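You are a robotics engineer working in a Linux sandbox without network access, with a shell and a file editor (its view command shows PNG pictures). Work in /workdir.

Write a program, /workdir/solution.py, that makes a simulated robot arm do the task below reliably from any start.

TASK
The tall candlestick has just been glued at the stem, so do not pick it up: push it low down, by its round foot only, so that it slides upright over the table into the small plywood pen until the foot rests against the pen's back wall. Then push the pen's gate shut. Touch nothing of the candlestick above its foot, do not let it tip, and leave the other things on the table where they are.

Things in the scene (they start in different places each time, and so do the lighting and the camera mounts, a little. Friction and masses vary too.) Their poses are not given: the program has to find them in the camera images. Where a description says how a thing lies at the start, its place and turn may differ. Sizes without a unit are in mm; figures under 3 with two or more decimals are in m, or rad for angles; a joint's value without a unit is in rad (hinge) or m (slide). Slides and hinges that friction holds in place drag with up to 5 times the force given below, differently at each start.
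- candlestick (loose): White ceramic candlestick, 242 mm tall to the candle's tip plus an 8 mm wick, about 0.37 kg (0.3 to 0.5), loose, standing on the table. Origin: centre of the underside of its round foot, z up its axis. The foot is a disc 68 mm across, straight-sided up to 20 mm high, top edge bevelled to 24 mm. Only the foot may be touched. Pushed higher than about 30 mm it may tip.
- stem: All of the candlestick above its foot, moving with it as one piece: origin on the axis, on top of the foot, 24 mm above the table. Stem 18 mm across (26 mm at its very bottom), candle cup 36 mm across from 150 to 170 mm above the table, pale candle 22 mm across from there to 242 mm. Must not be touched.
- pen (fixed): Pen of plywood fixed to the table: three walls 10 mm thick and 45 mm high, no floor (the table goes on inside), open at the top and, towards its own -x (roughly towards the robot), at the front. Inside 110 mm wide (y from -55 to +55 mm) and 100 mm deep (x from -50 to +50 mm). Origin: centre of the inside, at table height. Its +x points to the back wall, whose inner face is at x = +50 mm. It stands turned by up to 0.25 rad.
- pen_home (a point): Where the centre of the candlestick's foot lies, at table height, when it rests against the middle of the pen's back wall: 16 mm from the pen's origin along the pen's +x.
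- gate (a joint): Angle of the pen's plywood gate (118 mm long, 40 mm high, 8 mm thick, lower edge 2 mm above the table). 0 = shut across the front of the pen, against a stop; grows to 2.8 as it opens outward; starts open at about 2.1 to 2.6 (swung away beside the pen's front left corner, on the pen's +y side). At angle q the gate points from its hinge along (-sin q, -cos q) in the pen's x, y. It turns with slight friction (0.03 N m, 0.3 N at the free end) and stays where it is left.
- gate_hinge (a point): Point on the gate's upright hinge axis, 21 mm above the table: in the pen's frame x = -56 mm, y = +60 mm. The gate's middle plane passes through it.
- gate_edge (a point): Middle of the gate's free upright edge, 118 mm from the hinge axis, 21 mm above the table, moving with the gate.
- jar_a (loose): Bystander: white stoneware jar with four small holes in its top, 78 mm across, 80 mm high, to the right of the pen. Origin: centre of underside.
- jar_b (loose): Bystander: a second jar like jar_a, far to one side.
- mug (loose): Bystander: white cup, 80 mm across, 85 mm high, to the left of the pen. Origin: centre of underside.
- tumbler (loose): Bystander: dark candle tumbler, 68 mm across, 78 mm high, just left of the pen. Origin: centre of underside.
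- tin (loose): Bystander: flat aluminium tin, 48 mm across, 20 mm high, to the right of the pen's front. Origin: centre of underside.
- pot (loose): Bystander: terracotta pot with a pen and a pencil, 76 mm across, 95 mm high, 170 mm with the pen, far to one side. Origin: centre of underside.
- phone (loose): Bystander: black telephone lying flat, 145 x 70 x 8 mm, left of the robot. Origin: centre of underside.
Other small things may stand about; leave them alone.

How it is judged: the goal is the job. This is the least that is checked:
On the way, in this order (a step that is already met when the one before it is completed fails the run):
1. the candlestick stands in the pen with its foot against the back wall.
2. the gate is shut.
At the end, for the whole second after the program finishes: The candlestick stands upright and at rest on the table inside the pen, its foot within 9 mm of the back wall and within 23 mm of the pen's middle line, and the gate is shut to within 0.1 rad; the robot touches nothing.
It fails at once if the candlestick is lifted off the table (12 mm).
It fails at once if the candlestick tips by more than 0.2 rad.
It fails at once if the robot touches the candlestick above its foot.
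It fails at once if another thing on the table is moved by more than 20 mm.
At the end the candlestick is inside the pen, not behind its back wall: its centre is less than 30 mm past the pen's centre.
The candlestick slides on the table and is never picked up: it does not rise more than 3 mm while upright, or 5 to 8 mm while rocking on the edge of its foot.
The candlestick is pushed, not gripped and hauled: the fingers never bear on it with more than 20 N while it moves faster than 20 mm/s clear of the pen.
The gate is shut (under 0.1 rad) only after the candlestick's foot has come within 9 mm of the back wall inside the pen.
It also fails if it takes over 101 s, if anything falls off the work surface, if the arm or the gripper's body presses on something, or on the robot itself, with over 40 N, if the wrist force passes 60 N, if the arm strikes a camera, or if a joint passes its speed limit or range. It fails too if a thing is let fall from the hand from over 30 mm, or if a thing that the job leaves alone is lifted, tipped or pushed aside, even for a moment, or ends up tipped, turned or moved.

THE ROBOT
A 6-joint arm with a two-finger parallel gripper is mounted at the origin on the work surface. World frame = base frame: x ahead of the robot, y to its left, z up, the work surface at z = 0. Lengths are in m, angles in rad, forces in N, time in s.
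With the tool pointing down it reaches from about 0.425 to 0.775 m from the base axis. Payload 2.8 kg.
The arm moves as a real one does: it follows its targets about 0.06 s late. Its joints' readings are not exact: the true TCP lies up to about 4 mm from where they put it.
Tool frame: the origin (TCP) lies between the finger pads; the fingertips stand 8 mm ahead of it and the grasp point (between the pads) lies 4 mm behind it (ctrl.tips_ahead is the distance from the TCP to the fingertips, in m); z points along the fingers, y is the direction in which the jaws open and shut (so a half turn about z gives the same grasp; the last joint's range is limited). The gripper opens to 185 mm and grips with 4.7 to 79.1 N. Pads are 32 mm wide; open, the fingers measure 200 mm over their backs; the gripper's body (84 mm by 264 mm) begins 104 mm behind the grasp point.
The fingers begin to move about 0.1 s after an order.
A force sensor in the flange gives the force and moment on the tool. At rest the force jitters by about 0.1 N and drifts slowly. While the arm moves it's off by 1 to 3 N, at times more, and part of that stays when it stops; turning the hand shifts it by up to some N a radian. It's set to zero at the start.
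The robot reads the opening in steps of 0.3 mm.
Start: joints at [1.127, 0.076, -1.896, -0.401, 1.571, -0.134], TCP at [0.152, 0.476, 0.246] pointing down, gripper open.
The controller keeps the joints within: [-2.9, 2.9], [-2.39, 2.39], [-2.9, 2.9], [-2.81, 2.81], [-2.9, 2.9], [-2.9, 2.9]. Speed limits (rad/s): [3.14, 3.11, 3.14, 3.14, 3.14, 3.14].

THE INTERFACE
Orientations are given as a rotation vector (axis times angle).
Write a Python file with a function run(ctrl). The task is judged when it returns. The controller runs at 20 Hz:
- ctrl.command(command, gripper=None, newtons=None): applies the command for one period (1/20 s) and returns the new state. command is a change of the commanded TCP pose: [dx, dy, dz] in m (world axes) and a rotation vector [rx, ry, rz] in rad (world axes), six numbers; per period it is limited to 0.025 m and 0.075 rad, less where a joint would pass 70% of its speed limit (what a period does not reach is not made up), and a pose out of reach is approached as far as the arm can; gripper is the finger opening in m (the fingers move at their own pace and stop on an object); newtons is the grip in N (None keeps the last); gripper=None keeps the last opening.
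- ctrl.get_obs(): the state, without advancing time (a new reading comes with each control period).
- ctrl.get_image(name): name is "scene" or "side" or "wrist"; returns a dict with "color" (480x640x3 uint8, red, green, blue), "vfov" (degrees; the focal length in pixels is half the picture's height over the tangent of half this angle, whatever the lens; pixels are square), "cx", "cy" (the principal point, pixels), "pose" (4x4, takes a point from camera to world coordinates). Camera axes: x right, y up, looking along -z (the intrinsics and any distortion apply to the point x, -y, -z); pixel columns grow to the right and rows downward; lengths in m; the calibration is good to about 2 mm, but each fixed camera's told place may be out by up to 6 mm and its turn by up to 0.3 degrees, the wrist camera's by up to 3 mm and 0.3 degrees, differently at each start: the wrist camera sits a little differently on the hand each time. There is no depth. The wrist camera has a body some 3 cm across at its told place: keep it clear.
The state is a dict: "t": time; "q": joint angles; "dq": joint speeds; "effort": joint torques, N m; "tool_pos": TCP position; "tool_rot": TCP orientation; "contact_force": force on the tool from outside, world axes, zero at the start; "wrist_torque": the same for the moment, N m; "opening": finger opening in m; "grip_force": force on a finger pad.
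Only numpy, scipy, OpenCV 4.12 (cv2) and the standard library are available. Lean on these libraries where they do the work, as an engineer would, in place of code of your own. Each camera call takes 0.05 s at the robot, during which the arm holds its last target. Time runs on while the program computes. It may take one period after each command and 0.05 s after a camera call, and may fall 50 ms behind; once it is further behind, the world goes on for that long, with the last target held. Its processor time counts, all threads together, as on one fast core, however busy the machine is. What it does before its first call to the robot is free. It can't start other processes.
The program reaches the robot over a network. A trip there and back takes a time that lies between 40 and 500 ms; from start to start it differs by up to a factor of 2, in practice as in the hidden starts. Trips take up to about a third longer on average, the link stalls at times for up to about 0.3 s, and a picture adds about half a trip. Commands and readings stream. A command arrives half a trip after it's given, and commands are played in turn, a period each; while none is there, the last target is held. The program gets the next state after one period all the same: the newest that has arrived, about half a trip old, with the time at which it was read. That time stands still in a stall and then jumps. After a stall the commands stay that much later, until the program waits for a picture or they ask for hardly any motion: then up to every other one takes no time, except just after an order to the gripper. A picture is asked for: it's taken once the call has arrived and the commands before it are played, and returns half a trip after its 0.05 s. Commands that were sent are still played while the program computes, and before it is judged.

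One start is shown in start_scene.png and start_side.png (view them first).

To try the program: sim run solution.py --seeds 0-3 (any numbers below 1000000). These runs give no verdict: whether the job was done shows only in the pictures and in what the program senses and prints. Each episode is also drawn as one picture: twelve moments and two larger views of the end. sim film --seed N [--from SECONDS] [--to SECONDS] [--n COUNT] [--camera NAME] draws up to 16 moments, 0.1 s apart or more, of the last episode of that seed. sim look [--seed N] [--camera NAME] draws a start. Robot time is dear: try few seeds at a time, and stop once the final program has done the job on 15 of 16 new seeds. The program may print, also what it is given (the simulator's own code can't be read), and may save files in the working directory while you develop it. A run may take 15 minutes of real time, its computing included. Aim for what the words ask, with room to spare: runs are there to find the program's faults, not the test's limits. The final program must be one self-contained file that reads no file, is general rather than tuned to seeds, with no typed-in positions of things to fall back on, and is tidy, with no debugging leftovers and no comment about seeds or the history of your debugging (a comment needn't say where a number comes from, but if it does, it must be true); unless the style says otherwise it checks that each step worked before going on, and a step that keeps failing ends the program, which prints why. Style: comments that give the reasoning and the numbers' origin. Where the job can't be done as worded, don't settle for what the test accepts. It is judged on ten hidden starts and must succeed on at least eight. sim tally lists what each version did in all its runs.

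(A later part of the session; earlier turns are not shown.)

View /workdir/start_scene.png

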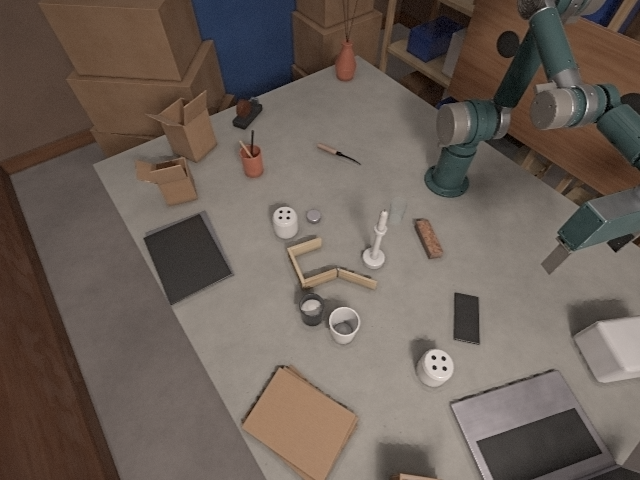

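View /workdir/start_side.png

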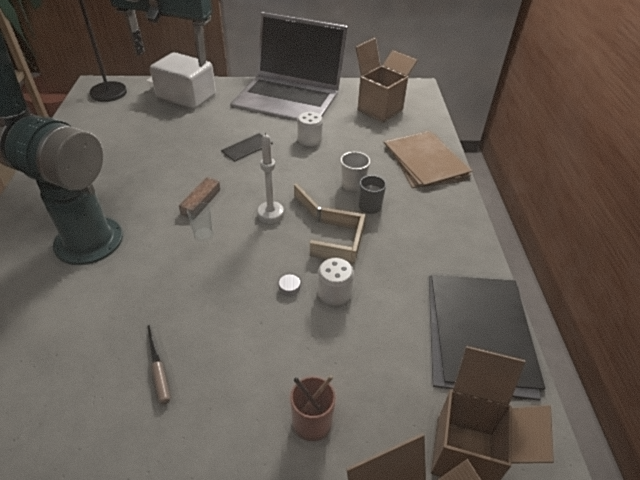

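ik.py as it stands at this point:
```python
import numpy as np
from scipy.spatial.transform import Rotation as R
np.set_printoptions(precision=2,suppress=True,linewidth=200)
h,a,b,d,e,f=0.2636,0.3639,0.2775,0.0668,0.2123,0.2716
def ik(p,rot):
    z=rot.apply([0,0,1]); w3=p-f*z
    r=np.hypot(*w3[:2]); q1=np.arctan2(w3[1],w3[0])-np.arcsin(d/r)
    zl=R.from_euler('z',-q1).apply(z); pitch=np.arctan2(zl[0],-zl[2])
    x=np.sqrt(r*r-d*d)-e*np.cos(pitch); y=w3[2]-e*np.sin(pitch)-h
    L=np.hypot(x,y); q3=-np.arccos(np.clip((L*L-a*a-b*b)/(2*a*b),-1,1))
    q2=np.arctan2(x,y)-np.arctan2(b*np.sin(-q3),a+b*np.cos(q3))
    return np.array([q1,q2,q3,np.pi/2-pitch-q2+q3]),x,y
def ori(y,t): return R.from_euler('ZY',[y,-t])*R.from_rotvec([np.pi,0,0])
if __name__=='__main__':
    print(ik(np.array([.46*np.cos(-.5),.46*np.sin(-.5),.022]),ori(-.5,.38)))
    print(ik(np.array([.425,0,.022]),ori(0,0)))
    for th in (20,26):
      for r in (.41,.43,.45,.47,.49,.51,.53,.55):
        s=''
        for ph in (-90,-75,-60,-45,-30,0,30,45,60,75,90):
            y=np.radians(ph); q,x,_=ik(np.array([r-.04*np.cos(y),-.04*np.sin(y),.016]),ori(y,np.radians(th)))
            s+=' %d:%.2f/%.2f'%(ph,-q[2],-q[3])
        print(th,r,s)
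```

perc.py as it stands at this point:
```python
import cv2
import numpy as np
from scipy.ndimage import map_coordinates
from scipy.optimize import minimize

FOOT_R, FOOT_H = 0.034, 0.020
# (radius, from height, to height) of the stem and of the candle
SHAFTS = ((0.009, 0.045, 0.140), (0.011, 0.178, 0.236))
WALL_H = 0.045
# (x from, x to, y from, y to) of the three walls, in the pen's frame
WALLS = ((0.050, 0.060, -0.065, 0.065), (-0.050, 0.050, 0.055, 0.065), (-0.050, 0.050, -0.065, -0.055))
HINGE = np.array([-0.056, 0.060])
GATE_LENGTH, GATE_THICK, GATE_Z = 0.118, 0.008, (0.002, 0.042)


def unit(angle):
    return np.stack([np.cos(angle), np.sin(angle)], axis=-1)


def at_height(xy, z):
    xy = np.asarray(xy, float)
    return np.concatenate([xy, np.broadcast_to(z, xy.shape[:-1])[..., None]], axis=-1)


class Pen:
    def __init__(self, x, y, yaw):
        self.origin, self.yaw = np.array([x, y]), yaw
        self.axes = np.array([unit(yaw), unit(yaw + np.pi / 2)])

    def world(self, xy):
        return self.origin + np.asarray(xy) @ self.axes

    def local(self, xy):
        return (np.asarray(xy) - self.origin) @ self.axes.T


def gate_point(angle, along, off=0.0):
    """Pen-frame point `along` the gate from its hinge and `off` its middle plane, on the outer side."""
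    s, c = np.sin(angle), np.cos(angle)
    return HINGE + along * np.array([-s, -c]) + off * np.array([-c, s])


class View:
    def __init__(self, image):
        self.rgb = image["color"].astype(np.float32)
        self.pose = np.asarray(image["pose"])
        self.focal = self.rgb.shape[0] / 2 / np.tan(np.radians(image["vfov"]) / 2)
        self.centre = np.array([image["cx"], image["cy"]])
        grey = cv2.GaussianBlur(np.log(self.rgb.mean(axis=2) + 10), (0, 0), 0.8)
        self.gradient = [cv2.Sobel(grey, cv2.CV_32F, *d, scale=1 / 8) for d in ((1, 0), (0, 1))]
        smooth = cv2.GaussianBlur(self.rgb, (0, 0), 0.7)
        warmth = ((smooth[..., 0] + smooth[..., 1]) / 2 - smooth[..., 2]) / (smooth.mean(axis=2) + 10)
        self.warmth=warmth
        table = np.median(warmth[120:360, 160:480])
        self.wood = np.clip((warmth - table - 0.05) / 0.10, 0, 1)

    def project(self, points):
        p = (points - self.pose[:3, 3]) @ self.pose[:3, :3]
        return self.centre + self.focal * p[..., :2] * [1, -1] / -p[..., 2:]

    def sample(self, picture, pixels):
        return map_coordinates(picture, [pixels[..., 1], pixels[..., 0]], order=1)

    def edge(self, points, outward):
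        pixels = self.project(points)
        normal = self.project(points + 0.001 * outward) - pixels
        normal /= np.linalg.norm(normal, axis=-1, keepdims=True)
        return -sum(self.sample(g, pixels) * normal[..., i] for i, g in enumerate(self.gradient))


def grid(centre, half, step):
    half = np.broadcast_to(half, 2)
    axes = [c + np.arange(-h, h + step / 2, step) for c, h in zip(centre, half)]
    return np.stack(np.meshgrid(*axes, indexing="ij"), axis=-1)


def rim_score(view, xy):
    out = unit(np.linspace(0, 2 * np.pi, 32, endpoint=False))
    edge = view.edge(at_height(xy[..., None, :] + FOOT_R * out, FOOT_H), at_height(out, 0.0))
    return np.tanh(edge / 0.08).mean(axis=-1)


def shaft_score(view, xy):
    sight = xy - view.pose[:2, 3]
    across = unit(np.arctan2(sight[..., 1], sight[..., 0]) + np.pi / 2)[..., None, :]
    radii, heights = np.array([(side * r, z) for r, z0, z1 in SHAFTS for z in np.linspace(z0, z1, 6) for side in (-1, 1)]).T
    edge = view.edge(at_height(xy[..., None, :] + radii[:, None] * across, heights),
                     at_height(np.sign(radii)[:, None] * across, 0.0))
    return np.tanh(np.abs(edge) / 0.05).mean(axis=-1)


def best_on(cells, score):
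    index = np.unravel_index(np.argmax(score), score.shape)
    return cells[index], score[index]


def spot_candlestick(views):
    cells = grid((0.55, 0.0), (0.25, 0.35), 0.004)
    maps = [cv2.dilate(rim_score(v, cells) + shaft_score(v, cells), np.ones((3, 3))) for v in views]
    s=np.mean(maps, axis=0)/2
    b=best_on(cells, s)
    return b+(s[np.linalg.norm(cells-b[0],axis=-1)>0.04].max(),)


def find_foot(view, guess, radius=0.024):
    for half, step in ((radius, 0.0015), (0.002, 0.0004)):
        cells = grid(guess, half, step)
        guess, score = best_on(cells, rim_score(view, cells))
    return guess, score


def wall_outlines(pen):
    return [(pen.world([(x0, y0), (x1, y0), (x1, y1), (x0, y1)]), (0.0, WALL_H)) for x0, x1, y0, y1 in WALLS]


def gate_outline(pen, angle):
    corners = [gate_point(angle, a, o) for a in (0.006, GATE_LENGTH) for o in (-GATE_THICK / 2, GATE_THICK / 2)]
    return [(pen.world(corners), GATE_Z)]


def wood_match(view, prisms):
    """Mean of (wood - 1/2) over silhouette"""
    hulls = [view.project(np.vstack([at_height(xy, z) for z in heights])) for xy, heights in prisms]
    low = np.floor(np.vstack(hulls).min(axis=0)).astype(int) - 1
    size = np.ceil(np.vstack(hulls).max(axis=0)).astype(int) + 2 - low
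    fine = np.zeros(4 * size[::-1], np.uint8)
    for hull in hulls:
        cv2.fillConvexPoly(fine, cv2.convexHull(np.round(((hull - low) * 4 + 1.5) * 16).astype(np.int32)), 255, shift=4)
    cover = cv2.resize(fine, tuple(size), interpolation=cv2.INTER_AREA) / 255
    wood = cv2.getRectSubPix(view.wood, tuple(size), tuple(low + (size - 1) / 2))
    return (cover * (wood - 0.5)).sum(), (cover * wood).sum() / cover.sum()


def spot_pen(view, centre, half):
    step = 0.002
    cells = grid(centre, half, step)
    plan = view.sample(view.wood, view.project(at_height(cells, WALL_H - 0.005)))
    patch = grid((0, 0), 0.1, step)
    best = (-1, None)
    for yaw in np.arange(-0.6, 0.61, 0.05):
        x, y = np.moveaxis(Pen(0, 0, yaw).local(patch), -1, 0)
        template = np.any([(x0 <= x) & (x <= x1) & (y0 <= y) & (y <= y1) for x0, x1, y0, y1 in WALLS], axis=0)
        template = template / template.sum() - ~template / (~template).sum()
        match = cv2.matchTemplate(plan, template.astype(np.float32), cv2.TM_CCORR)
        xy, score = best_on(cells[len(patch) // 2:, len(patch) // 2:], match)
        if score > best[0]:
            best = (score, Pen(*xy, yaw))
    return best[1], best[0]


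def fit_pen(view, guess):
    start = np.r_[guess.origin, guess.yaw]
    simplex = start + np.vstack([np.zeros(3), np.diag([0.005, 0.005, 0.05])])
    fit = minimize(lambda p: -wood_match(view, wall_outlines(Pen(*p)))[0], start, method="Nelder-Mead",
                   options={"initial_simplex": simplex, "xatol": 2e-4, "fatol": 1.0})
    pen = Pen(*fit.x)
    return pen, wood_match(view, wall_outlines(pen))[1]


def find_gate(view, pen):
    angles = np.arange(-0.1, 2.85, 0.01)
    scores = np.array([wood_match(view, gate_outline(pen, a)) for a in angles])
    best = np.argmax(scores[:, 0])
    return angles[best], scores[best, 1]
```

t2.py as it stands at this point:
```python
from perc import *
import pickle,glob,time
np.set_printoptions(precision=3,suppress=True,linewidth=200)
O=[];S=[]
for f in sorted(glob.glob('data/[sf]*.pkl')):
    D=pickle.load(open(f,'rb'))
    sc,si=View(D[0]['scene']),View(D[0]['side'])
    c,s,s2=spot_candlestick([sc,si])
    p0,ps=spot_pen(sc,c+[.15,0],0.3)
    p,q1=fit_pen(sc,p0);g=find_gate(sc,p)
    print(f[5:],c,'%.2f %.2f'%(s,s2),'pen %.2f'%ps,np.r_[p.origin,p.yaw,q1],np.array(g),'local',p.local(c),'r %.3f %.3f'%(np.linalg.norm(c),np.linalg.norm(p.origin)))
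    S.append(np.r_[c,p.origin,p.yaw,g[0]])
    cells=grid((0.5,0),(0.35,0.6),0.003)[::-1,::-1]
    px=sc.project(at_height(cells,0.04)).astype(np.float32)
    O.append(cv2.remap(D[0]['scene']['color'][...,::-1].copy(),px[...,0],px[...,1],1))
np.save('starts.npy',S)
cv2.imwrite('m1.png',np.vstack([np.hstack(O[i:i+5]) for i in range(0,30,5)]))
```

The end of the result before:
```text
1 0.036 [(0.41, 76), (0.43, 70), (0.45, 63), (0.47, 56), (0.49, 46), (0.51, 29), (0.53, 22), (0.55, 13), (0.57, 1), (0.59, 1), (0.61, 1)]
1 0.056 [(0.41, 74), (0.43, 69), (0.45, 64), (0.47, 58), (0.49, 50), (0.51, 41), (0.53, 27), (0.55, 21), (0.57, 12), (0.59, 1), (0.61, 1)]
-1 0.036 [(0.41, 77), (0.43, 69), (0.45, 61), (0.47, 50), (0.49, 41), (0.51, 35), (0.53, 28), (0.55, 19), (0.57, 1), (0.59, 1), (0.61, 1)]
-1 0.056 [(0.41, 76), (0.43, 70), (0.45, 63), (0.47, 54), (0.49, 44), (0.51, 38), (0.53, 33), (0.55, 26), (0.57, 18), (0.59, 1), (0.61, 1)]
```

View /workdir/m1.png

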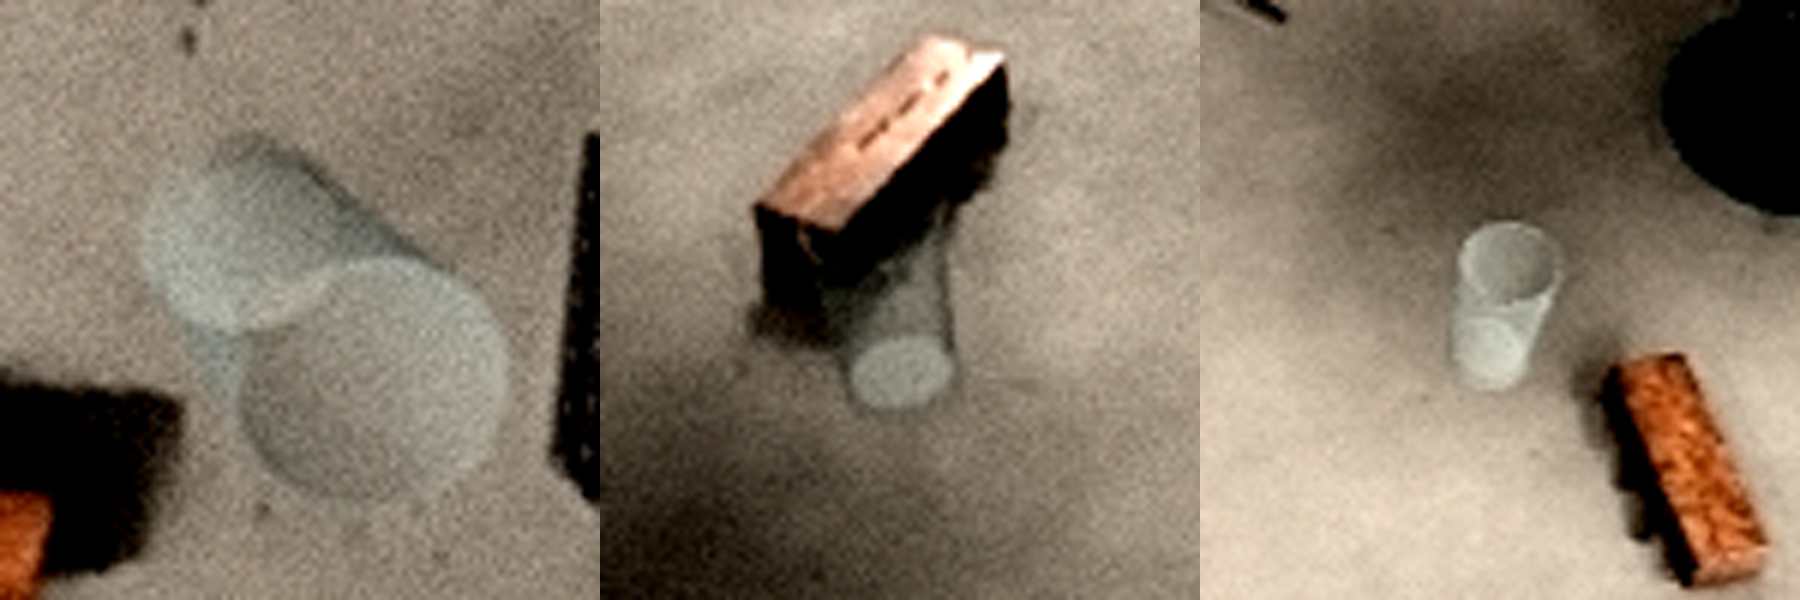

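```bash
cd /workdir; python3 -c "
from perc import *
import pickle
from scipy.optimize import least_squares
D=pickle.load(open('data/p1.pkl','rb'))
w,sc=View(D['im'][1]['wrist']),View(D['im'][0]['scene'])
for a,b in (((420+372/6,250+380/6),(345+310/6,150+262/6)),((420+240/6,250+238/6),(345+290/6,150+352/6))):
  print(least_squares(lambda p:np.r_[w.project(p)-a+.5,sc.project(p)-b+.5],[.27,0,.05]).x)
"
```

```text
[0.2864845  0.02366363 0.10667573]
[0.28604916 0.02575793 0.02838167]
```

```bash
cd /workdir; python3 -c "
from perc import *
import pickle
from scipy.optimize import least_squares
D=pickle.load(open('data/p1.pkl','rb'))
w,sc,si=View(D['im'][1]['wrist']),View(D['im'][0]['scene']),View(D['im'][0]['side'])
for a,b,c in (((420+372/6,250+380/6),(345+310/6,150+262/6),(197,212)),((420+240/6,250+238/6),(345+290/6,150+352/6),(200,237))):
  r=least_squares(lambda p:np.r_[w.project(p)-a+.5,sc.project(p)-b+.5,si.project(p)-c+.5],[.27,0,.05]);print(r.x,r.fun)
"
```

```text
[0.2776579  0.01939123 0.08981218] [ 0.19084378  0.49613466 -1.60674861  1.54240241 -0.4162184  -0.3845435 ]
[0.27504816 0.02102335 0.00671418] [ 0.40898522  1.45419549 -1.62710538  1.53143159  1.13634377  0.18194683]
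```

```bash
cd /workdir; cat > solution.py <<'E'
"""Slide the candlestick into the pen by its foot, then push the gate shut.

The two fingertips, held a little narrower than the foot, cradle it from
behind: they only push, but the round foot cannot roll off to either side.
The hand leans back so that its body and camera stay clear of the candle.
Leaning straight back towards the base would fold the arm into itself, so
while the foot is near the base the hand faces it from one side, and swings
in behind it as it travels outward.

Lengths are in m, angles in rad. Sizes of things come from the task description.
"""
import itertools

import cv2
import numpy as np
from scipy.ndimage import map_coordinates
from scipy.optimize import minimize
from scipy.spatial.transform import Rotation

# ---- The things ----
FOOT_R, FOOT_H = 0.034, 0.020
SHAFTS = ((0.009, 0.045, 0.140), (0.011, 0.178, 0.236))  # plain stretches of stem, candle: radius, z from, z to
WALLS = ((0.050, 0.060, -0.065, 0.065),                  # back, left, right: x from, x to, y from, y to
         (-0.050, 0.050, 0.055, 0.065),
         (-0.050, 0.050, -0.065, -0.055))
WALL_H = 0.045
HOME = np.array([0.016, 0.0])
HINGE = np.array([-0.056, 0.060])
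GATE_LENGTH, GATE_THICK, GATE_Z = 0.118, 0.008, (0.002, 0.042)

# ---- The hand ----
PERIOD = 0.05
WIDE_OPEN = 0.185
PAD_HALF = 0.016
FINGER_THICK = 0.0075  # (200 mm over the backs - 185 mm opening) / 2
TIPS_AHEAD = 0.008
TRAVEL_Z = 0.32        # fingertips 6 cm above the wick

# ---- The push ----
# The camera sits 80 mm in front of the TCP and 201 mm up the hand. This lean leaves 25 mm
# between it and the candle, and keeps the body's lowest edge 96 mm up, above jars and cups.
LEAN = 0.45
# The tips touch the foot 1.02 rad either side of its rear, so they hold it for any
# direction of travel within that angle of the way the hand faces.
CRADLE = 0.058
CRADLE_ANGLE = np.arcsin(CRADLE / 2 / FOOT_R)
FOOT_AHEAD = (PAD_HALF * np.cos(LEAN) + TIPS_AHEAD * np.sin(LEAN) + FOOT_R * np.cos(CRADLE_ANGLE))
TIP_DROP = PAD_HALF * np.sin(LEAN) + TIPS_AHEAD * np.cos(LEAN)  # tips' rear corners below the TCP
SKIM = 0.0035          # rear corners above the table; the front ones then push 17.5 mm up
STANDOFF = 0.018       # gap to the foot while the hand comes down
LAST_BIT = 0.010       # left to the slow approach to the back wall; more than the cameras' error
# Least turn of the hand away from the radial direction, against the foot's distance from the
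# base. Worked out from link lengths fitted to the joint readings, for q3 > -2.62, q4 > -2.45.
LEAST_TURN = ((0.41, 0.55, 0.57, 0.60), (1.38, 0.40, 0.20, -0.45))
# Pushing straight outward, the arm was measured to meet itself at about q3 = -2.70, q4 = -2.67.
FOLD_LIMIT = np.array([-2.69, -2.60])

# ---- The gate ----
GATE_ARM = 0.090       # where it is pushed, from the hinge: 28 mm short of its edge
GATE_TCP_Z = 0.026     # fingertips at about half the gate's height
GATE_LEAN = 0.35       # at the end of the swing; puts the camera 7 cm from the candle's axis

TRIES = 3


class Failure(Exception):
    """A step that cannot be completed; the text says why."""


# ---------------------------------------------------------------- geometry

def unit(angle):
    return np.stack([np.cos(angle), np.sin(angle)], axis=-1)


def bearing(xy):
    return np.arctan2(xy[..., 1], xy[..., 0])


def at_height(xy, z):
    xy = np.asarray(xy, float)
    return np.concatenate([xy, np.broadcast_to(z, xy.shape[:-1])[..., None]], axis=-1)


def grid(centre, half, step):
    axes = [c + np.arange(-h, h + step / 2, step) for c, h in zip(centre, np.broadcast_to(half, 2))]
    return np.stack(np.meshgrid(*axes, indexing="ij"), axis=-1)


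def best_on(cells, score):
    index = np.unravel_index(np.argmax(score), score.shape)
    return cells[index], score[index]


def distance_to_segment(points, a, b):
    along = np.clip((points - a) @ (b - a) / ((b - a) @ (b - a)), 0, 1)
    return np.linalg.norm(points - a - along[..., None] * (b - a), axis=-1)


class Pen:
    """The pen's frame on the table."""

    def __init__(self, x, y, yaw):
        self.origin, self.yaw = np.array([x, y]), yaw
        self.axes = np.array([unit(yaw), unit(yaw + np.pi / 2)])

    def world(self, xy):
        return self.origin + np.asarray(xy) @ self.axes

    def local(self, xy):
        return (np.asarray(xy) - self.origin) @ self.axes.T


def gate_point(angle, along, off=0.0):
    """Point in the pen's frame, `along` the gate from its hinge and `off` to its outer side."""
    s, c = np.sin(angle), np.cos(angle)
    return HINGE + along * np.array([-s, -c]) + off * np.array([-c, s])


# ---------------------------------------------------------------- seeing

class View:
    """One picture, with its edges and its plywood-coloured parts picked out."""

    def __init__(self, image):
        rgb = cv2.GaussianBlur(image["color"].astype(np.float32), (0, 0), 0.7)
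        self.pose = np.asarray(image["pose"])
        self.focal = rgb.shape[0] / 2 / np.tan(np.radians(image["vfov"]) / 2)
        self.centre = np.array([image["cx"], image["cy"]])
        # Ratios, not differences, so that neither the lighting nor a shadow matters.
        grey = rgb.mean(axis=2) + 10
        self.gradient = [cv2.Sobel(np.log(grey), cv2.CV_32F, *d, scale=1 / 8) for d in ((1, 0), (0, 1))]
        yellowness = (rgb[..., :2].mean(axis=2) - rgb[..., 2]) / grey
        table = np.median(yellowness[120:360, 160:480])  # the middle of a picture is mostly table
        self.wood = np.clip((yellowness - table - 0.05) / 0.10, 0, 1)

    def project(self, points):
        p = (points - self.pose[:3, 3]) @ self.pose[:3, :3]
        return self.centre + self.focal * p[..., :2] * [1, -1] / -p[..., 2:]

    @staticmethod
    def sample(picture, pixels):
        return map_coordinates(picture, [pixels[..., 1], pixels[..., 0]], order=1)

    def edge(self, points, outward):
        """How fast the picture darkens at world `points`, going in the directions `outward`."""
        pixels = self.project(points)
        normal = self.project(points + 0.001 * outward) - pixels
        normal /= np.linalg.norm(normal, axis=-1, keepdims=True)
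        return -sum(self.sample(g, pixels) * normal[..., i] for i, g in enumerate(self.gradient))


def rim_score(view, xy):
    """Roughly the share of the white foot's rim that shows, were it standing at each `xy`."""
    out = unit(np.linspace(0, 2 * np.pi, 32, endpoint=False))
    edge = view.edge(at_height(xy[..., None, :] + FOOT_R * out, FOOT_H), at_height(out, 0.0))
    return np.tanh(edge / 0.08).mean(axis=-1)


def shaft_score(view, xy):
    """The same for the sides of stem and candle, which may be lighter or darker than the table."""
    across = unit(bearing(xy - view.pose[:2, 3]) + np.pi / 2)[..., None, :]
    offsets, heights = np.array([(side * radius, z) for radius, low, high in SHAFTS
                                 for z in np.linspace(low, high, 6) for side in (-1, 1)]).T
    edge = view.edge(at_height(xy[..., None, :] + offsets[:, None] * across, heights), at_height(across, 0.0))
    return np.tanh(np.abs(edge) / 0.05).mean(axis=-1)


def spot_candlestick(views):
    """Search the table ahead of the robot; the thin tall shaft tells it from the white jars."""
    cells = grid((0.55, 0.0), (0.22, 0.32), 0.004)
    # Dilating by one cell lets the cameras disagree by their calibration error.
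    maps = [cv2.dilate(rim_score(v, cells) + shaft_score(v, cells), np.ones((3, 3))) / 2 for v in views]
    return best_on(cells, np.mean(maps, axis=0))


def find_foot(view, guess):
    """The foot's centre within 24 mm of `guess`, or None if no rim shows there."""
    for half, step in ((0.024, 0.001), (0.0015, 0.0003)):
        cells = grid(guess, half, step)
        guess, score = best_on(cells, rim_score(view, cells))
    print("   foot", guess.round(4), round(score, 2))  # DBG
    return guess if score > 0.4 else None


def wall_prisms(pen):
    return [(pen.world([(x0, y0), (x1, y0), (x1, y1), (x0, y1)]), (0.0, WALL_H)) for x0, x1, y0, y1 in WALLS]


def gate_prisms(pen, angle):
    # The first 6 mm are the metal hinge.
    corners = [gate_point(angle, along, side * GATE_THICK / 2) for along in (0.006, GATE_LENGTH) for side in (-1, 1)]
    return [(pen.world(corners), GATE_Z)]


def wood_match(view, prisms):
    """Compare the prisms' silhouette with the picture: (wood less other pixels in it, share of wood)."""
    outlines = [view.project(np.vstack([at_height(xy, z) for z in heights])) for xy, heights in prisms]
    low = np.floor(np.vstack(outlines).min(axis=0)).astype(int) - 1
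    size = np.ceil(np.vstack(outlines).max(axis=0)).astype(int) + 2 - low
    fine = np.zeros(4 * size[::-1], np.uint8)  # drawn four times finer, so the match varies smoothly
    for outline in outlines:
        corners = np.round(((outline - low) * 4 + 1.5) * 16).astype(np.int32)
        cv2.fillConvexPoly(fine, cv2.convexHull(corners), 255, shift=4)
    cover = cv2.resize(fine, tuple(size), interpolation=cv2.INTER_AREA) / 255
    wood = cv2.getRectSubPix(view.wood, tuple(size), tuple(low + (size - 1) / 2))
    return (cover * (2 * wood - 1)).sum(), (cover * wood).sum() / cover.sum()


def spot_pen(view, near):
    """Match the walls' U against a plan view of the wood within 0.3 m of `near`."""
    step, margin = 0.002, 0.1
    cells, patch = grid(near, 0.3 + margin, step), grid((0, 0), margin, step)
    plan = view.sample(view.wood, view.project(at_height(cells, WALL_H - 0.005)))
    centres = cells[len(patch) // 2:, len(patch) // 2:]
    found = []
    for yaw in np.arange(-0.4, 0.41, 0.05):
        x, y = np.moveaxis(Pen(0, 0, yaw).local(patch), -1, 0)
        walls = np.any([(x0 <= x) & (x <= x1) & (y0 <= y) & (y <= y1) for x0, x1, y0, y1 in WALLS], axis=0)
        template = walls / walls.sum() - ~walls / (~walls).sum()  # zero mean: cardboard scores nothing
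        xy, score = best_on(centres, cv2.matchTemplate(plan, template.astype(np.float32), cv2.TM_CCORR))
        found.append((Pen(*xy, yaw), score))
    return max(found, key=lambda item: item[1])


def fit_pen(view, guess):
    """The pen's pose refined from `guess`, or None if the walls do not show there."""
    start = np.r_[guess.origin, guess.yaw]
    simplex = start + np.vstack([np.zeros(3), np.diag([0.006, 0.006, 0.05])])
    fit = minimize(lambda p: -wood_match(view, wall_prisms(Pen(*p)))[0], start, method="Nelder-Mead",
                   options={"initial_simplex": simplex, "xatol": 2e-4, "fatol": 2.0})
    pen = Pen(*fit.x)
    print("   pen", fit.x.round(4), round(wood_match(view, wall_prisms(pen))[1], 2))  # DBG
    return pen if wood_match(view, wall_prisms(pen))[1] > 0.55 else None


def find_gate(view, pen):
    """The gate's angle, or None if it does not show."""
    angles = np.arange(-0.1, 2.85, 0.01)
    matches = np.array([wood_match(view, gate_prisms(pen, angle)) for angle in angles])
    best = np.argmax(matches[:, 0])
    print("   gate", angles[best].round(3), matches[best].round(2))  # DBG
    return angles[best] if matches[best, 1] > 0.45 else None


# ---------------------------------------------------------------- moving
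# A pose is (x, y, z, yaw, lean): the TCP, the way the camera's side of the hand faces,
# and how far the fingers point that way from straight down. The jaws stay level.

def attitude(pose):
    return Rotation.from_euler("ZYX", [pose[3], -pose[4], np.pi])


class Arm:
    """Streams poses to the controller and keeps track of the commanded one."""

    def __init__(self, ctrl):
        self.ctrl = ctrl
        self.state = ctrl.get_obs()
        self.rotation = Rotation.from_rotvec(self.state["tool_rot"])
        yaw, pitch, _ = self.rotation.as_euler("ZYX")
        self.pose = np.r_[self.state["tool_pos"], yaw, -pitch]
        self.opening = WIDE_OPEN

    def step(self, pose):
        rotation = attitude(pose)
        change = np.r_[pose[:3] - self.pose[:3], (rotation * self.rotation.inv()).as_rotvec()]
        self.state = self.ctrl.command(change, gripper=self.opening, newtons=20.0)
        self.pose, self.rotation = np.array(pose), rotation
        LOG.append((self.pose, self.state))  # DBG
        if np.any(self.state["q"][2:4] < FOLD_LIMIT):
            raise Failure("the arm would fold into itself")

    def settle(self):
        """Hold until the readings, which come late, show arm and fingers at rest on target."""
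        still = 0
        for _ in range(80):
            self.step(self.pose)
            there = (np.linalg.norm(self.state["tool_pos"] - self.pose[:3]) < 0.005
                     and np.abs(self.state["dq"]).max() < 0.02
                     and abs(self.state["opening"] - self.opening) < 0.003)
            still = still + 1 if there else 0
            if still == 4:
                return
        raise Failure("the arm or the fingers do not come to rest on their target")

    def follow(self, path, speed, stop_force=None, ease=True):
        """Go through the poses of `path`, at `speed` on average.

        With `stop_force`, stop on a rise in force of that size and return the reading that
        showed it. The rise is taken against the last second or so, as the sensor's zero
        wanders by several N when the hand turns.
        """
        path = np.vstack([self.pose, path])
        # A turn counts as travel at 0.25 m a radian, about the length of the hand.
        lengths = np.linalg.norm(np.diff(path, axis=0) * [1, 1, 1, 0.25, 0.25], axis=1)
        marks = np.r_[0, np.cumsum(lengths)]
        shares = np.linspace(0, 1, int(marks[-1] / speed / PERIOD) + 3)[1:]
        if ease:
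            shares = (1 - np.cos(np.pi * shares)) / 2
        forces = [self.state["contact_force"]] * 25
        for share in shares:
            read_at = self.state["t"]
            self.step(np.array([np.interp(share * marks[-1], marks, column) for column in path.T]))
            if stop_force is None:
                continue
            while self.state["t"] == read_at:  # the link has stalled: do not press on blind
                self.step(self.pose)
            forces.append(self.state["contact_force"])
            rises = np.linalg.norm(forces[-2:] - np.median(forces[-25:-5], axis=0), axis=1)
            if rises.min() > stop_force:
                return self.state
        return None

    def feel(self, direction, distance):
        """Creep until something stops the hand; ease off and return where that was, or None.

        At 3 mm/s the slowest link lets the hand run on by about 2 mm before it can be stopped.
        """
        self.settle()
        touch = self.follow(self.pose + np.r_[distance * np.asarray(direction), 0, 0], 0.003, 4.0, ease=False)
        if touch is None:
            return None
        overrun = (self.pose[:3] - touch["tool_pos"]) @ direction
        self.step(self.pose - np.r_[max(overrun, 0) * np.asarray(direction), 0, 0])
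        print("   touch", touch["t"], touch["tool_pos"].round(4), round(overrun, 4))  # DBG
        return touch["tool_pos"]

    def rise(self):
        self.follow(np.r_[self.pose[:2], TRAVEL_Z, self.pose[3:]], 0.16)

    def travel(self, pose):
        """From travel height to `pose`, on an arc about the base so the arm does not fold."""
        line = np.linspace(self.pose, pose, 20)
        line[:, :2] = (np.linspace(np.linalg.norm(self.pose[:2]), np.linalg.norm(pose[:2]), 20)[:, None]
                       * unit(bearing(line)))
        self.follow(line, 0.2)

    def look(self, camera):
        self.settle()
        image = self.ctrl.get_image(camera)
        IMS.append(image)  # DBG
        return View(image)


# ---------------------------------------------------------------- planning

def push_margin(track, yaws, pen, gate):
    """The tightest margin of a push: to the plywood, or to losing the foot (at 1 mm a degree)."""
    slant = np.abs(yaws - bearing(np.gradient(track, axis=0))).max()
    margins = [np.degrees(CRADLE_ANGLE - slant) / 1000]
    # Up to the walls' height the leaning fingers cover 18 to 66 mm behind the foot's centre.
    fingers = np.array([track - back * unit(yaws) + side * (CRADLE / 2 + FINGER_THICK) * unit(yaws + np.pi / 2)
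                        for back in (0.018, 0.042, 0.066) for side in (-1, 1)])
    boards = [pen.world([(x0, (y0 + y1) / 2), (x1, (y0 + y1) / 2)]) for x0, x1, y0, y1 in WALLS[1:]]
    for a, b in boards + [pen.world([HINGE, gate_point(gate, GATE_LENGTH)])]:
        margins.append(distance_to_segment(track, a, b).min() - FOOT_R - 0.005)  # 5 mm: half a board
        margins.append(distance_to_segment(fingers, a, b).min() - 0.005)
    # Among pushes that are equally tight somewhere, prefer the one that pushes most squarely.
    return min(margins) + 0.1 * margins[0]


def plan_push(foot, pen, gate):
    """The foot's track to just short of the back wall, and the way the hand faces along it.

    Tries Bezier curves that end along the pen's middle line, with the hand coming from
    either side, and keeps the one with the most room to spare.
    """
    end = pen.world(HOME - [LAST_BIT, 0])
    if pen.local(foot)[0] > HOME[0] - 2 * LAST_BIT:  # all but home: only the last bit is left
        return np.array([foot]), np.array([pen.yaw])
    span = np.linalg.norm(end - foot)
    t = np.linspace(0, 1, 50)[:, None]
    plans = []
    for side, swerve, lead, tail in itertools.product(
            (-1, 1), np.arange(-1.0, 1.01, 0.125), (0.15, 0.3), (0.2, 0.35, 0.5, 0.65)):
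        first = foot + lead * span * unit(bearing(end - foot) + swerve)
        second = end - tail * span * pen.axes[0]
        track = (1 - t) ** 3 * foot + 3 * (1 - t) ** 2 * t * first + 3 * (1 - t) * t ** 2 * second + t ** 3 * end
        # Face along the track, unless the arm needs the hand turned further to the side.
        turn = side * (bearing(np.gradient(track, axis=0)) - bearing(track))
        turn = np.maximum(turn, np.interp(np.linalg.norm(track, axis=1), *LEAST_TURN))
        yaws = bearing(track) + side * turn
        plans.append((push_margin(track, yaws, pen, gate), track, yaws))
    margin, track, yaws = max(plans, key=lambda plan: plan[0])
    print("   margin", round(margin, 4), "turn", round(yaws[0] - bearing(foot), 2))  # DBG
    if margin < 0:
        raise Failure("there is no clear way to push the candlestick into the pen")
    return track, yaws


def cradle_pose(foot, yaw, z, gap=0.0):
    return np.r_[foot - (FOOT_AHEAD + gap) * unit(yaw), z, yaw, LEAN]


def gate_pose(pen, angle, gap=0.0):
    """Shut fingers `gap` from the outer face of the gate at `angle`.

    Down to a right angle the hand stands upright and turns with the gate, so the fingers
    fit flat between gate and mug. From there it faces the pen and leans back more and
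    more, to keep the camera from the candle.
    """
    turn = min(np.pi / 2 - angle, 0.0)
    lean = np.interp(angle, (0.0, 1.2), (GATE_LEAN, 0.0))
    front = PAD_HALF * np.cos(lean) + TIPS_AHEAD * np.sin(lean)
    reach = front * abs(np.cos(angle + turn)) + FINGER_THICK * abs(np.sin(angle + turn))
    xy = pen.world(gate_point(angle, GATE_ARM, GATE_THICK / 2 + reach + gap))
    return np.r_[xy, GATE_TCP_Z, pen.yaw + turn, lean]


# ---------------------------------------------------------------- the job

def spot_things(arm):
    """Rough places of the foot and the pen, from the fixed cameras."""
    for _ in range(TRIES):
        scene, side = arm.look("scene"), arm.look("side")
        foot, foot_score = spot_candlestick([scene, side])
        pen, pen_score = spot_pen(scene, foot)
        print("   spot", foot, foot_score, pen.origin, pen.yaw, pen_score)  # DBG
        # In trial pictures the candlestick scored over 0.7, anything else about 0.5, the pen 0.6 or more.
        if foot_score > 0.55 and pen_score > 0.35:
            return foot, pen
    raise Failure("the fixed cameras do not show the candlestick and the pen")


def survey(arm, foot, pen):
    """Measure foot, pen and gate in one wrist picture, so that its errors are common to all."""
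    arm.opening = WIDE_OPEN  # the fingers out of the way
    if arm.pose[2] < TRAVEL_Z:
        arm.rise()
    # Leaning by 0.25 points the camera straight down, 28 mm ahead of the TCP. It goes over the
    # foot, where the candle hides least; the other two places are for when something does not show.
    for shift in ((-0.02, 0.0), (-0.02, 0.04), (0.01, -0.03)):
        arm.travel(np.r_[foot + shift @ pen.axes, TRAVEL_Z, pen.yaw, 0.25])
        view = arm.look("wrist")
        seen_foot, seen_pen = find_foot(view, foot), fit_pen(view, pen)
        gate = None if seen_pen is None else find_gate(view, seen_pen)
        if seen_foot is not None and gate is not None:
            return seen_foot, seen_pen, gate
    raise Failure("the wrist camera does not show the foot, the pen and the gate")


def come_down(arm, pose):
    """Straight down to `pose`, the last 7 cm (the height of the plywood, and some) by feel."""
    arm.travel(np.r_[pose[:2], TRAVEL_Z, pose[3:]])
    arm.settle()
    arm.follow(pose + [0, 0, 0.07, 0, 0], 0.12)
    arm.settle()
    if arm.follow(pose, 0.04, stop_force=10.0):
        raise Failure("the fingers met something on their way down")


def push_candlestick(arm, foot, pen, gate):
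    """One try at sliding the foot to the back wall. Returns where it should be now."""
    track, yaws = plan_push(foot, pen, gate)
    arm.opening = CRADLE
    # The TCP's height is only known to 4 mm, too little for a 20 mm foot: feel for the table.
    come_down(arm, cradle_pose(foot, yaws[0], TIP_DROP + 0.007, STANDOFF))
    table = arm.feel((0, 0, -1), 0.014)
    if table is None:
        raise Failure("the fingertips did not find the table")
    z = table[2] + SKIM
    arm.follow(np.r_[arm.pose[:2], z, arm.pose[3:]], 0.02)
    arm.settle()

    # In legs of about 5 cm, checking after each that the foot is still in the cradle.
    poses = np.array([cradle_pose(xy, yaw, z) for xy, yaw in zip(track, yaws)])
    legs = 1 + int(np.linalg.norm(track[-1] - track[0]) / 0.06)
    for leg in np.array_split(poses, legs):
        blocked = arm.follow(leg, 0.022, stop_force=9.0)
        foot = arm.pose[:2] + FOOT_AHEAD * unit(arm.pose[3])
        if blocked:
            print("The push met resistance; backing off.")
            break
        seen = find_foot(arm.look("wrist"), foot)
        if seen is not None: print("   in cradle", Pen(*foot, arm.pose[3]).local(seen).round(4))  # DBG
        if seen is None or np.linalg.norm(seen - foot) > 0.012:
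            print("The foot is not seen in the cradle; backing off.")
            foot = foot if seen is None else seen
            break
    else:
        if arm.feel(np.r_[pen.axes[0], 0], 2.2 * LAST_BIT) is None:
            print("The back wall was not felt.")
        foot = arm.pose[:2] + FOOT_AHEAD * unit(arm.pose[3])

    # Opening a little first keeps the rubber pads from drawing the foot back with them.
    arm.opening = CRADLE + 0.006
    arm.settle()
    arm.follow(arm.pose - np.r_[STANDOFF * unit(arm.pose[3]), 0, 0, 0], 0.02)
    arm.rise()
    return foot


def is_home(foot, pen):
    """Against the back wall and near the middle, well inside the 9 and 23 mm allowed."""
    short, aside = HOME - pen.local(foot)
    print("   short, aside", round(short, 4), round(aside, 4))  # DBG
    return short < 0.004 and abs(aside) < 0.022


def push_gate(arm, pen, gate):
    """One try at swinging the gate round to its stop."""
    arm.opening = 0.0
    come_down(arm, gate_pose(pen, gate, gap=0.014))
    arm.settle()
    # The swing ends 0.1 rad (9 mm at the fingers) early; the stop is then found by feel.
    swing = [gate_pose(pen, angle) for angle in np.linspace(max(gate, 0.1), 0.1, 60)]
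    if arm.follow(swing, 0.05, stop_force=10.0):
        print("The gate met resistance; backing off.")
    elif arm.feel(np.r_[pen.axes[0], 0], 0.02) is None:
        print("The gate's stop was not felt.")
    # Leave the gate square to its face, so as not to drag it open again.
    x, y = pen.local(arm.pose[:2]) - HINGE
    angle = np.arctan2(-x, -y) % (2 * np.pi) - np.arcsin(0.018 / GATE_ARM)
    away = (gate_point(angle, 0, 0.015) - HINGE) @ pen.axes
    arm.follow(arm.pose + np.r_[away, 0, 0, 0], 0.03)
    arm.rise()


def do_job(arm):
    foot, pen, gate = survey(arm, *spot_things(arm))
    for _ in range(TRIES):
        foot, pen, gate = survey(arm, push_candlestick(arm, foot, pen, gate), pen)
        if is_home(foot, pen):
            break
    else:
        raise Failure("the foot does not get to the back wall")
    for _ in range(TRIES):
        push_gate(arm, pen, gate)
        foot, pen, gate = survey(arm, foot, pen)
        if gate < 0.06:  # 0.1 is allowed; the picture gives it to about 0.03
            break
    else:
        raise Failure("the gate does not shut")
    if not is_home(foot, pen):
        raise Failure("the gate is shut, but the foot is no longer at the back wall")
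    short, aside = 1000 * (HOME - pen.local(foot))
    print(f"Done: foot {short:.1f} mm from the back wall, {abs(aside):.1f} mm off the middle, gate at {gate:.2f} rad.")


LOG, IMS = [], []  # DBG
def run(ctrl):
    try:
        do_job(Arm(ctrl))
    except Failure as failure:
        print(f"Stopped: {failure}.")
    import pickle; pickle.dump((LOG, IMS), open("data/r%d.pkl" % int(1e6 * IMS[1]["pose"][0, 3]), "wb")); print("   id", int(1e6 * IMS[1]["pose"][0, 3]))  # DBG
E
cat > t4.py <<'E'
import solution as S, numpy as np, time, io, contextlib
from ik import ik
np.set_printoptions(precision=3,suppress=True,linewidth=200)
st=list(np.load('starts.npy'))
rng=np.random.default_rng(0)
for i in range(150):
    while 1:
        p=S.Pen(rng.uniform(.6,.7),rng.uniform(-.135,.135),rng.uniform(-.25,.25))
        f=p.world([rng.uniform(-.21,-.175),rng.uniform(-.105,.06)])
        if np.linalg.norm(f)>.422: break
    st.append(np.r_[f,p.origin,p.yaw,rng.uniform(2.1,2.7)])
res=[]
for i,s in enumerate(st):
    foot,pen,g=s[:2],S.Pen(*s[2:5]),s[5]
    try:
        with contextlib.redirect_stdout(io.StringIO()): tr,y=S.plan_push(foot,pen,g)
    except S.Failure as e: print(i,'FAIL',s,pen.local(foot)); continue
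    sl=np.degrees(np.abs(y-S.bearing(np.gradient(tr,axis=0))).max())
    mq=lambda P:np.min([ik(p[:3],S.attitude(p))[0][2:] for p in P],axis=0)
    P=[S.cradle_pose(a,b,.0175) for a,b in zip(tr,y)]
    Pd=[S.cradle_pose(foot,y[0],z,S.STANDOFF) for z in np.linspace(.012,.32,20)]
    Pg=[S.gate_pose(pen,a) for a in np.linspace(g,0,30)]
    Pl=[np.r_[foot-.02*pen.axes[0],.32,pen.yaw,.25]]
    m=S.push_margin(tr,y,pen,g); loc=pen.local(tr)
    r=np.r_[m*1000,sl,y[0]-S.bearing(foot),y[-1]-pen.yaw,1000*np.interp(-.05,loc[:,0],loc[:,1]),mq(P),mq(Pd),mq(Pg),mq(Pl)]
    res.append(r)
    if i<30 or m<.008: print(i,pen.local(foot),round(np.linalg.norm(foot),3),r)
print(np.min(res,0),np.max(res,0),sep='\n')
E
time python3 t4.py
```

```text
0 [-0.199  0.028] 0.539 [24.304  0.    -1.653  0.     0.084 -2.361 -2.152 -1.955 -0.994 -2.095 -1.747 -1.922 -0.552]
1 [-0.189 -0.097] 0.488 [22.098  1.21   1.293  0.005 -2.347 -2.533 -2.348 -2.367 -1.335 -2.235 -1.874 -2.097 -0.562]
2 [-0.196  0.004] 0.507 [23.479  6.433 -0.7    0.001 -0.264 -2.538 -2.403 -2.622 -2.416 -2.167 -1.819 -2.033 -0.575]
3 [-0.191  0.018] 0.497 [21.771 25.511 -0.772  0.    -0.019 -2.554 -2.404 -2.627 -2.371 -2.19  -1.798 -2.077 -0.572]
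4 [-0.201  0.035] 0.513 [24.245  0.    -1.276  0.001 -0.096 -2.397 -2.199 -2.295 -1.539 -2.21  -1.848 -1.977 -0.532]
5 [-0.18   0.001] 0.442 [20.427 35.889 -1.154  0.001 -0.44  -2.602 -2.404 -2.612 -1.983 -2.452 -2.119 -2.176 -0.519]
6 [-0.184  0.007] 0.44 [19.277 39.946 -1.168  0.003 -1.171 -2.602 -2.404 -2.61  -1.965 -2.438 -2.084 -2.195 -0.522]
7 [-0.209 -0.08 ] 0.469 [22.4   10.137  1.269  0.003 -1.135 -2.604 -2.355 -2.446 -1.407 -2.261 -1.882 -2.13  -0.527]
8 [-0.194  0.009] 0.496 [22.03  22.835 -0.775 -0.     0.038 -2.555 -2.404 -2.628 -2.369 -2.193 -1.831 -2.081 -0.585]
9 [-0.197  0.023] 0.432 [14.042 45.768 -1.224  0.002 -1.002 -2.602 -2.404 -2.603 -1.894 -2.402 -1.992 -2.202 -0.485]
10 [-0.195 -0.09 ] 0.428 [19.645 25.161  1.254  0.005 -2.418 -2.621 -2.366 -2.591 -1.518 -2.399 -2.052 -2.215 -0.495]
11 [-0.201 -0.036] 0.47 [22.473 17.674  0.961 -0.001  0.066 -2.621 -2.366 -2.641 -1.925 -2.266 -1.885 -2.134 -0.543]
12 [-0.19  -0.074] 0.512 [23.49   0.     1.573  0.002 -1.001 -2.492 -2.289 -2.089 -0.955 -2.187 -1.799 -2.028 -0.556]
13 [-0.186  0.022] 0.514 [24.276  0.238 -1.145 -0.     0.09  -2.483 -2.403 -2.369 -1.726 -2.183 -1.835 -2.026 -0.588]
14 [-0.193  0.061] 0.457 [21.479 21.332 -1.136 -0.001  0.656 -2.589 -2.404 -2.571 -1.951 -2.343 -1.957 -2.164 -0.545]
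15 [-0.213 -0.04 ] 0.428 [20.407 38.896  1.251 -0.    -0.051 -2.621 -2.366 -2.591 -1.522 -2.358 -1.999 -2.215 -0.497]
16 [-0.184 -0.086] 0.451 [20.24  23.173  1.091  0.004 -2.092 -2.621 -2.367 -2.624 -1.741 -2.345 -1.995 -2.175 -0.536]
17 [-0.193  0.026] 0.431 [20.784 31.999 -1.232  0.    -0.099 -2.602 -2.404 -2.602 -1.885 -2.451 -2.103 -2.208 -0.509]
18 [-0.193  0.005] 0.486 [22.517 16.798 -0.848  0.    -0.18  -2.569 -2.404 -2.629 -2.312 -2.252 -1.902 -2.089 -0.568]
19 [-0.198  0.049] 0.463 [22.011 22.581 -1.008  0.001  0.044 -2.592 -2.404 -2.624 -2.156 -2.285 -1.887 -2.152 -0.546]
20 [-0.195 -0.032] 0.474 [22.417 17.837  0.935  0.    -0.213 -2.62  -2.367 -2.644 -1.96  -2.275 -1.892 -2.126 -0.546]
21 [-0.184 -0.07 ] 0.457 [21.63  16.832  1.301  0.002 -1.296 -2.62  -2.362 -2.464 -1.386 -2.401 -2.015 -2.149 -0.504]
22 [-0.19   0.023] 0.493 [21.385 27.433 -0.798  0.001 -0.251 -2.559 -2.404 -2.628 -2.352 -2.2   -1.782 -2.078 -0.553]
23 [-0.203  0.019] 0.472 [22.049 18.357 -0.944  0.001 -0.518 -2.584 -2.404 -2.628 -2.224 -2.26  -1.9   -2.131 -0.564]
24 [-0.195 -0.033] 0.436 [20.903 32.526  1.195 -0.001  0.169 -2.621 -2.366 -2.604 -1.597 -2.411 -2.035 -2.196 -0.495]
25 [-0.189  0.003] 0.432 [14.723 44.229  1.227 -0.009  4.918 -2.621 -2.367 -2.597 -1.554 -2.441 -2.035 -2.199 -0.477]
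26 [-0.184 -0.103] 0.462 [19.976 18.746  1.017  0.006 -2.751 -2.621 -2.366 -2.634 -1.847 -2.25  -1.895 -2.149 -0.552]
27 [-0.198 -0.035] 0.475 [22.404 18.245  0.928 -0.001  0.078 -2.62  -2.367 -2.645 -1.97  -2.253 -1.881 -2.127 -0.555]
28 [-0.21   0.003] 0.49 [21.161 29.853 -0.821  0.001 -0.287 -2.564 -2.404 -2.629 -2.334 -2.155 -1.795 -2.096 -0.579]
29 [-0.174  0.038] 0.514 [22.757 15.29  -0.654  0.    -0.007 -2.527 -2.404 -2.619 -2.44  -2.154 -1.695 -2.016 -0.541]
[ 8.5    0.    -1.696 -0.009 -8.197 -2.621 -2.404 -2.651 -2.44  -2.51  -2.184 -2.221 -0.597]
[24.34  50.806  2.027  0.014  4.918 -2.247 -2.046 -1.774 -0.563 -2.088 -1.665 -1.85  -0.394]

real	0m40.635s
user	0m40.619s
sys	0m0.372s
```

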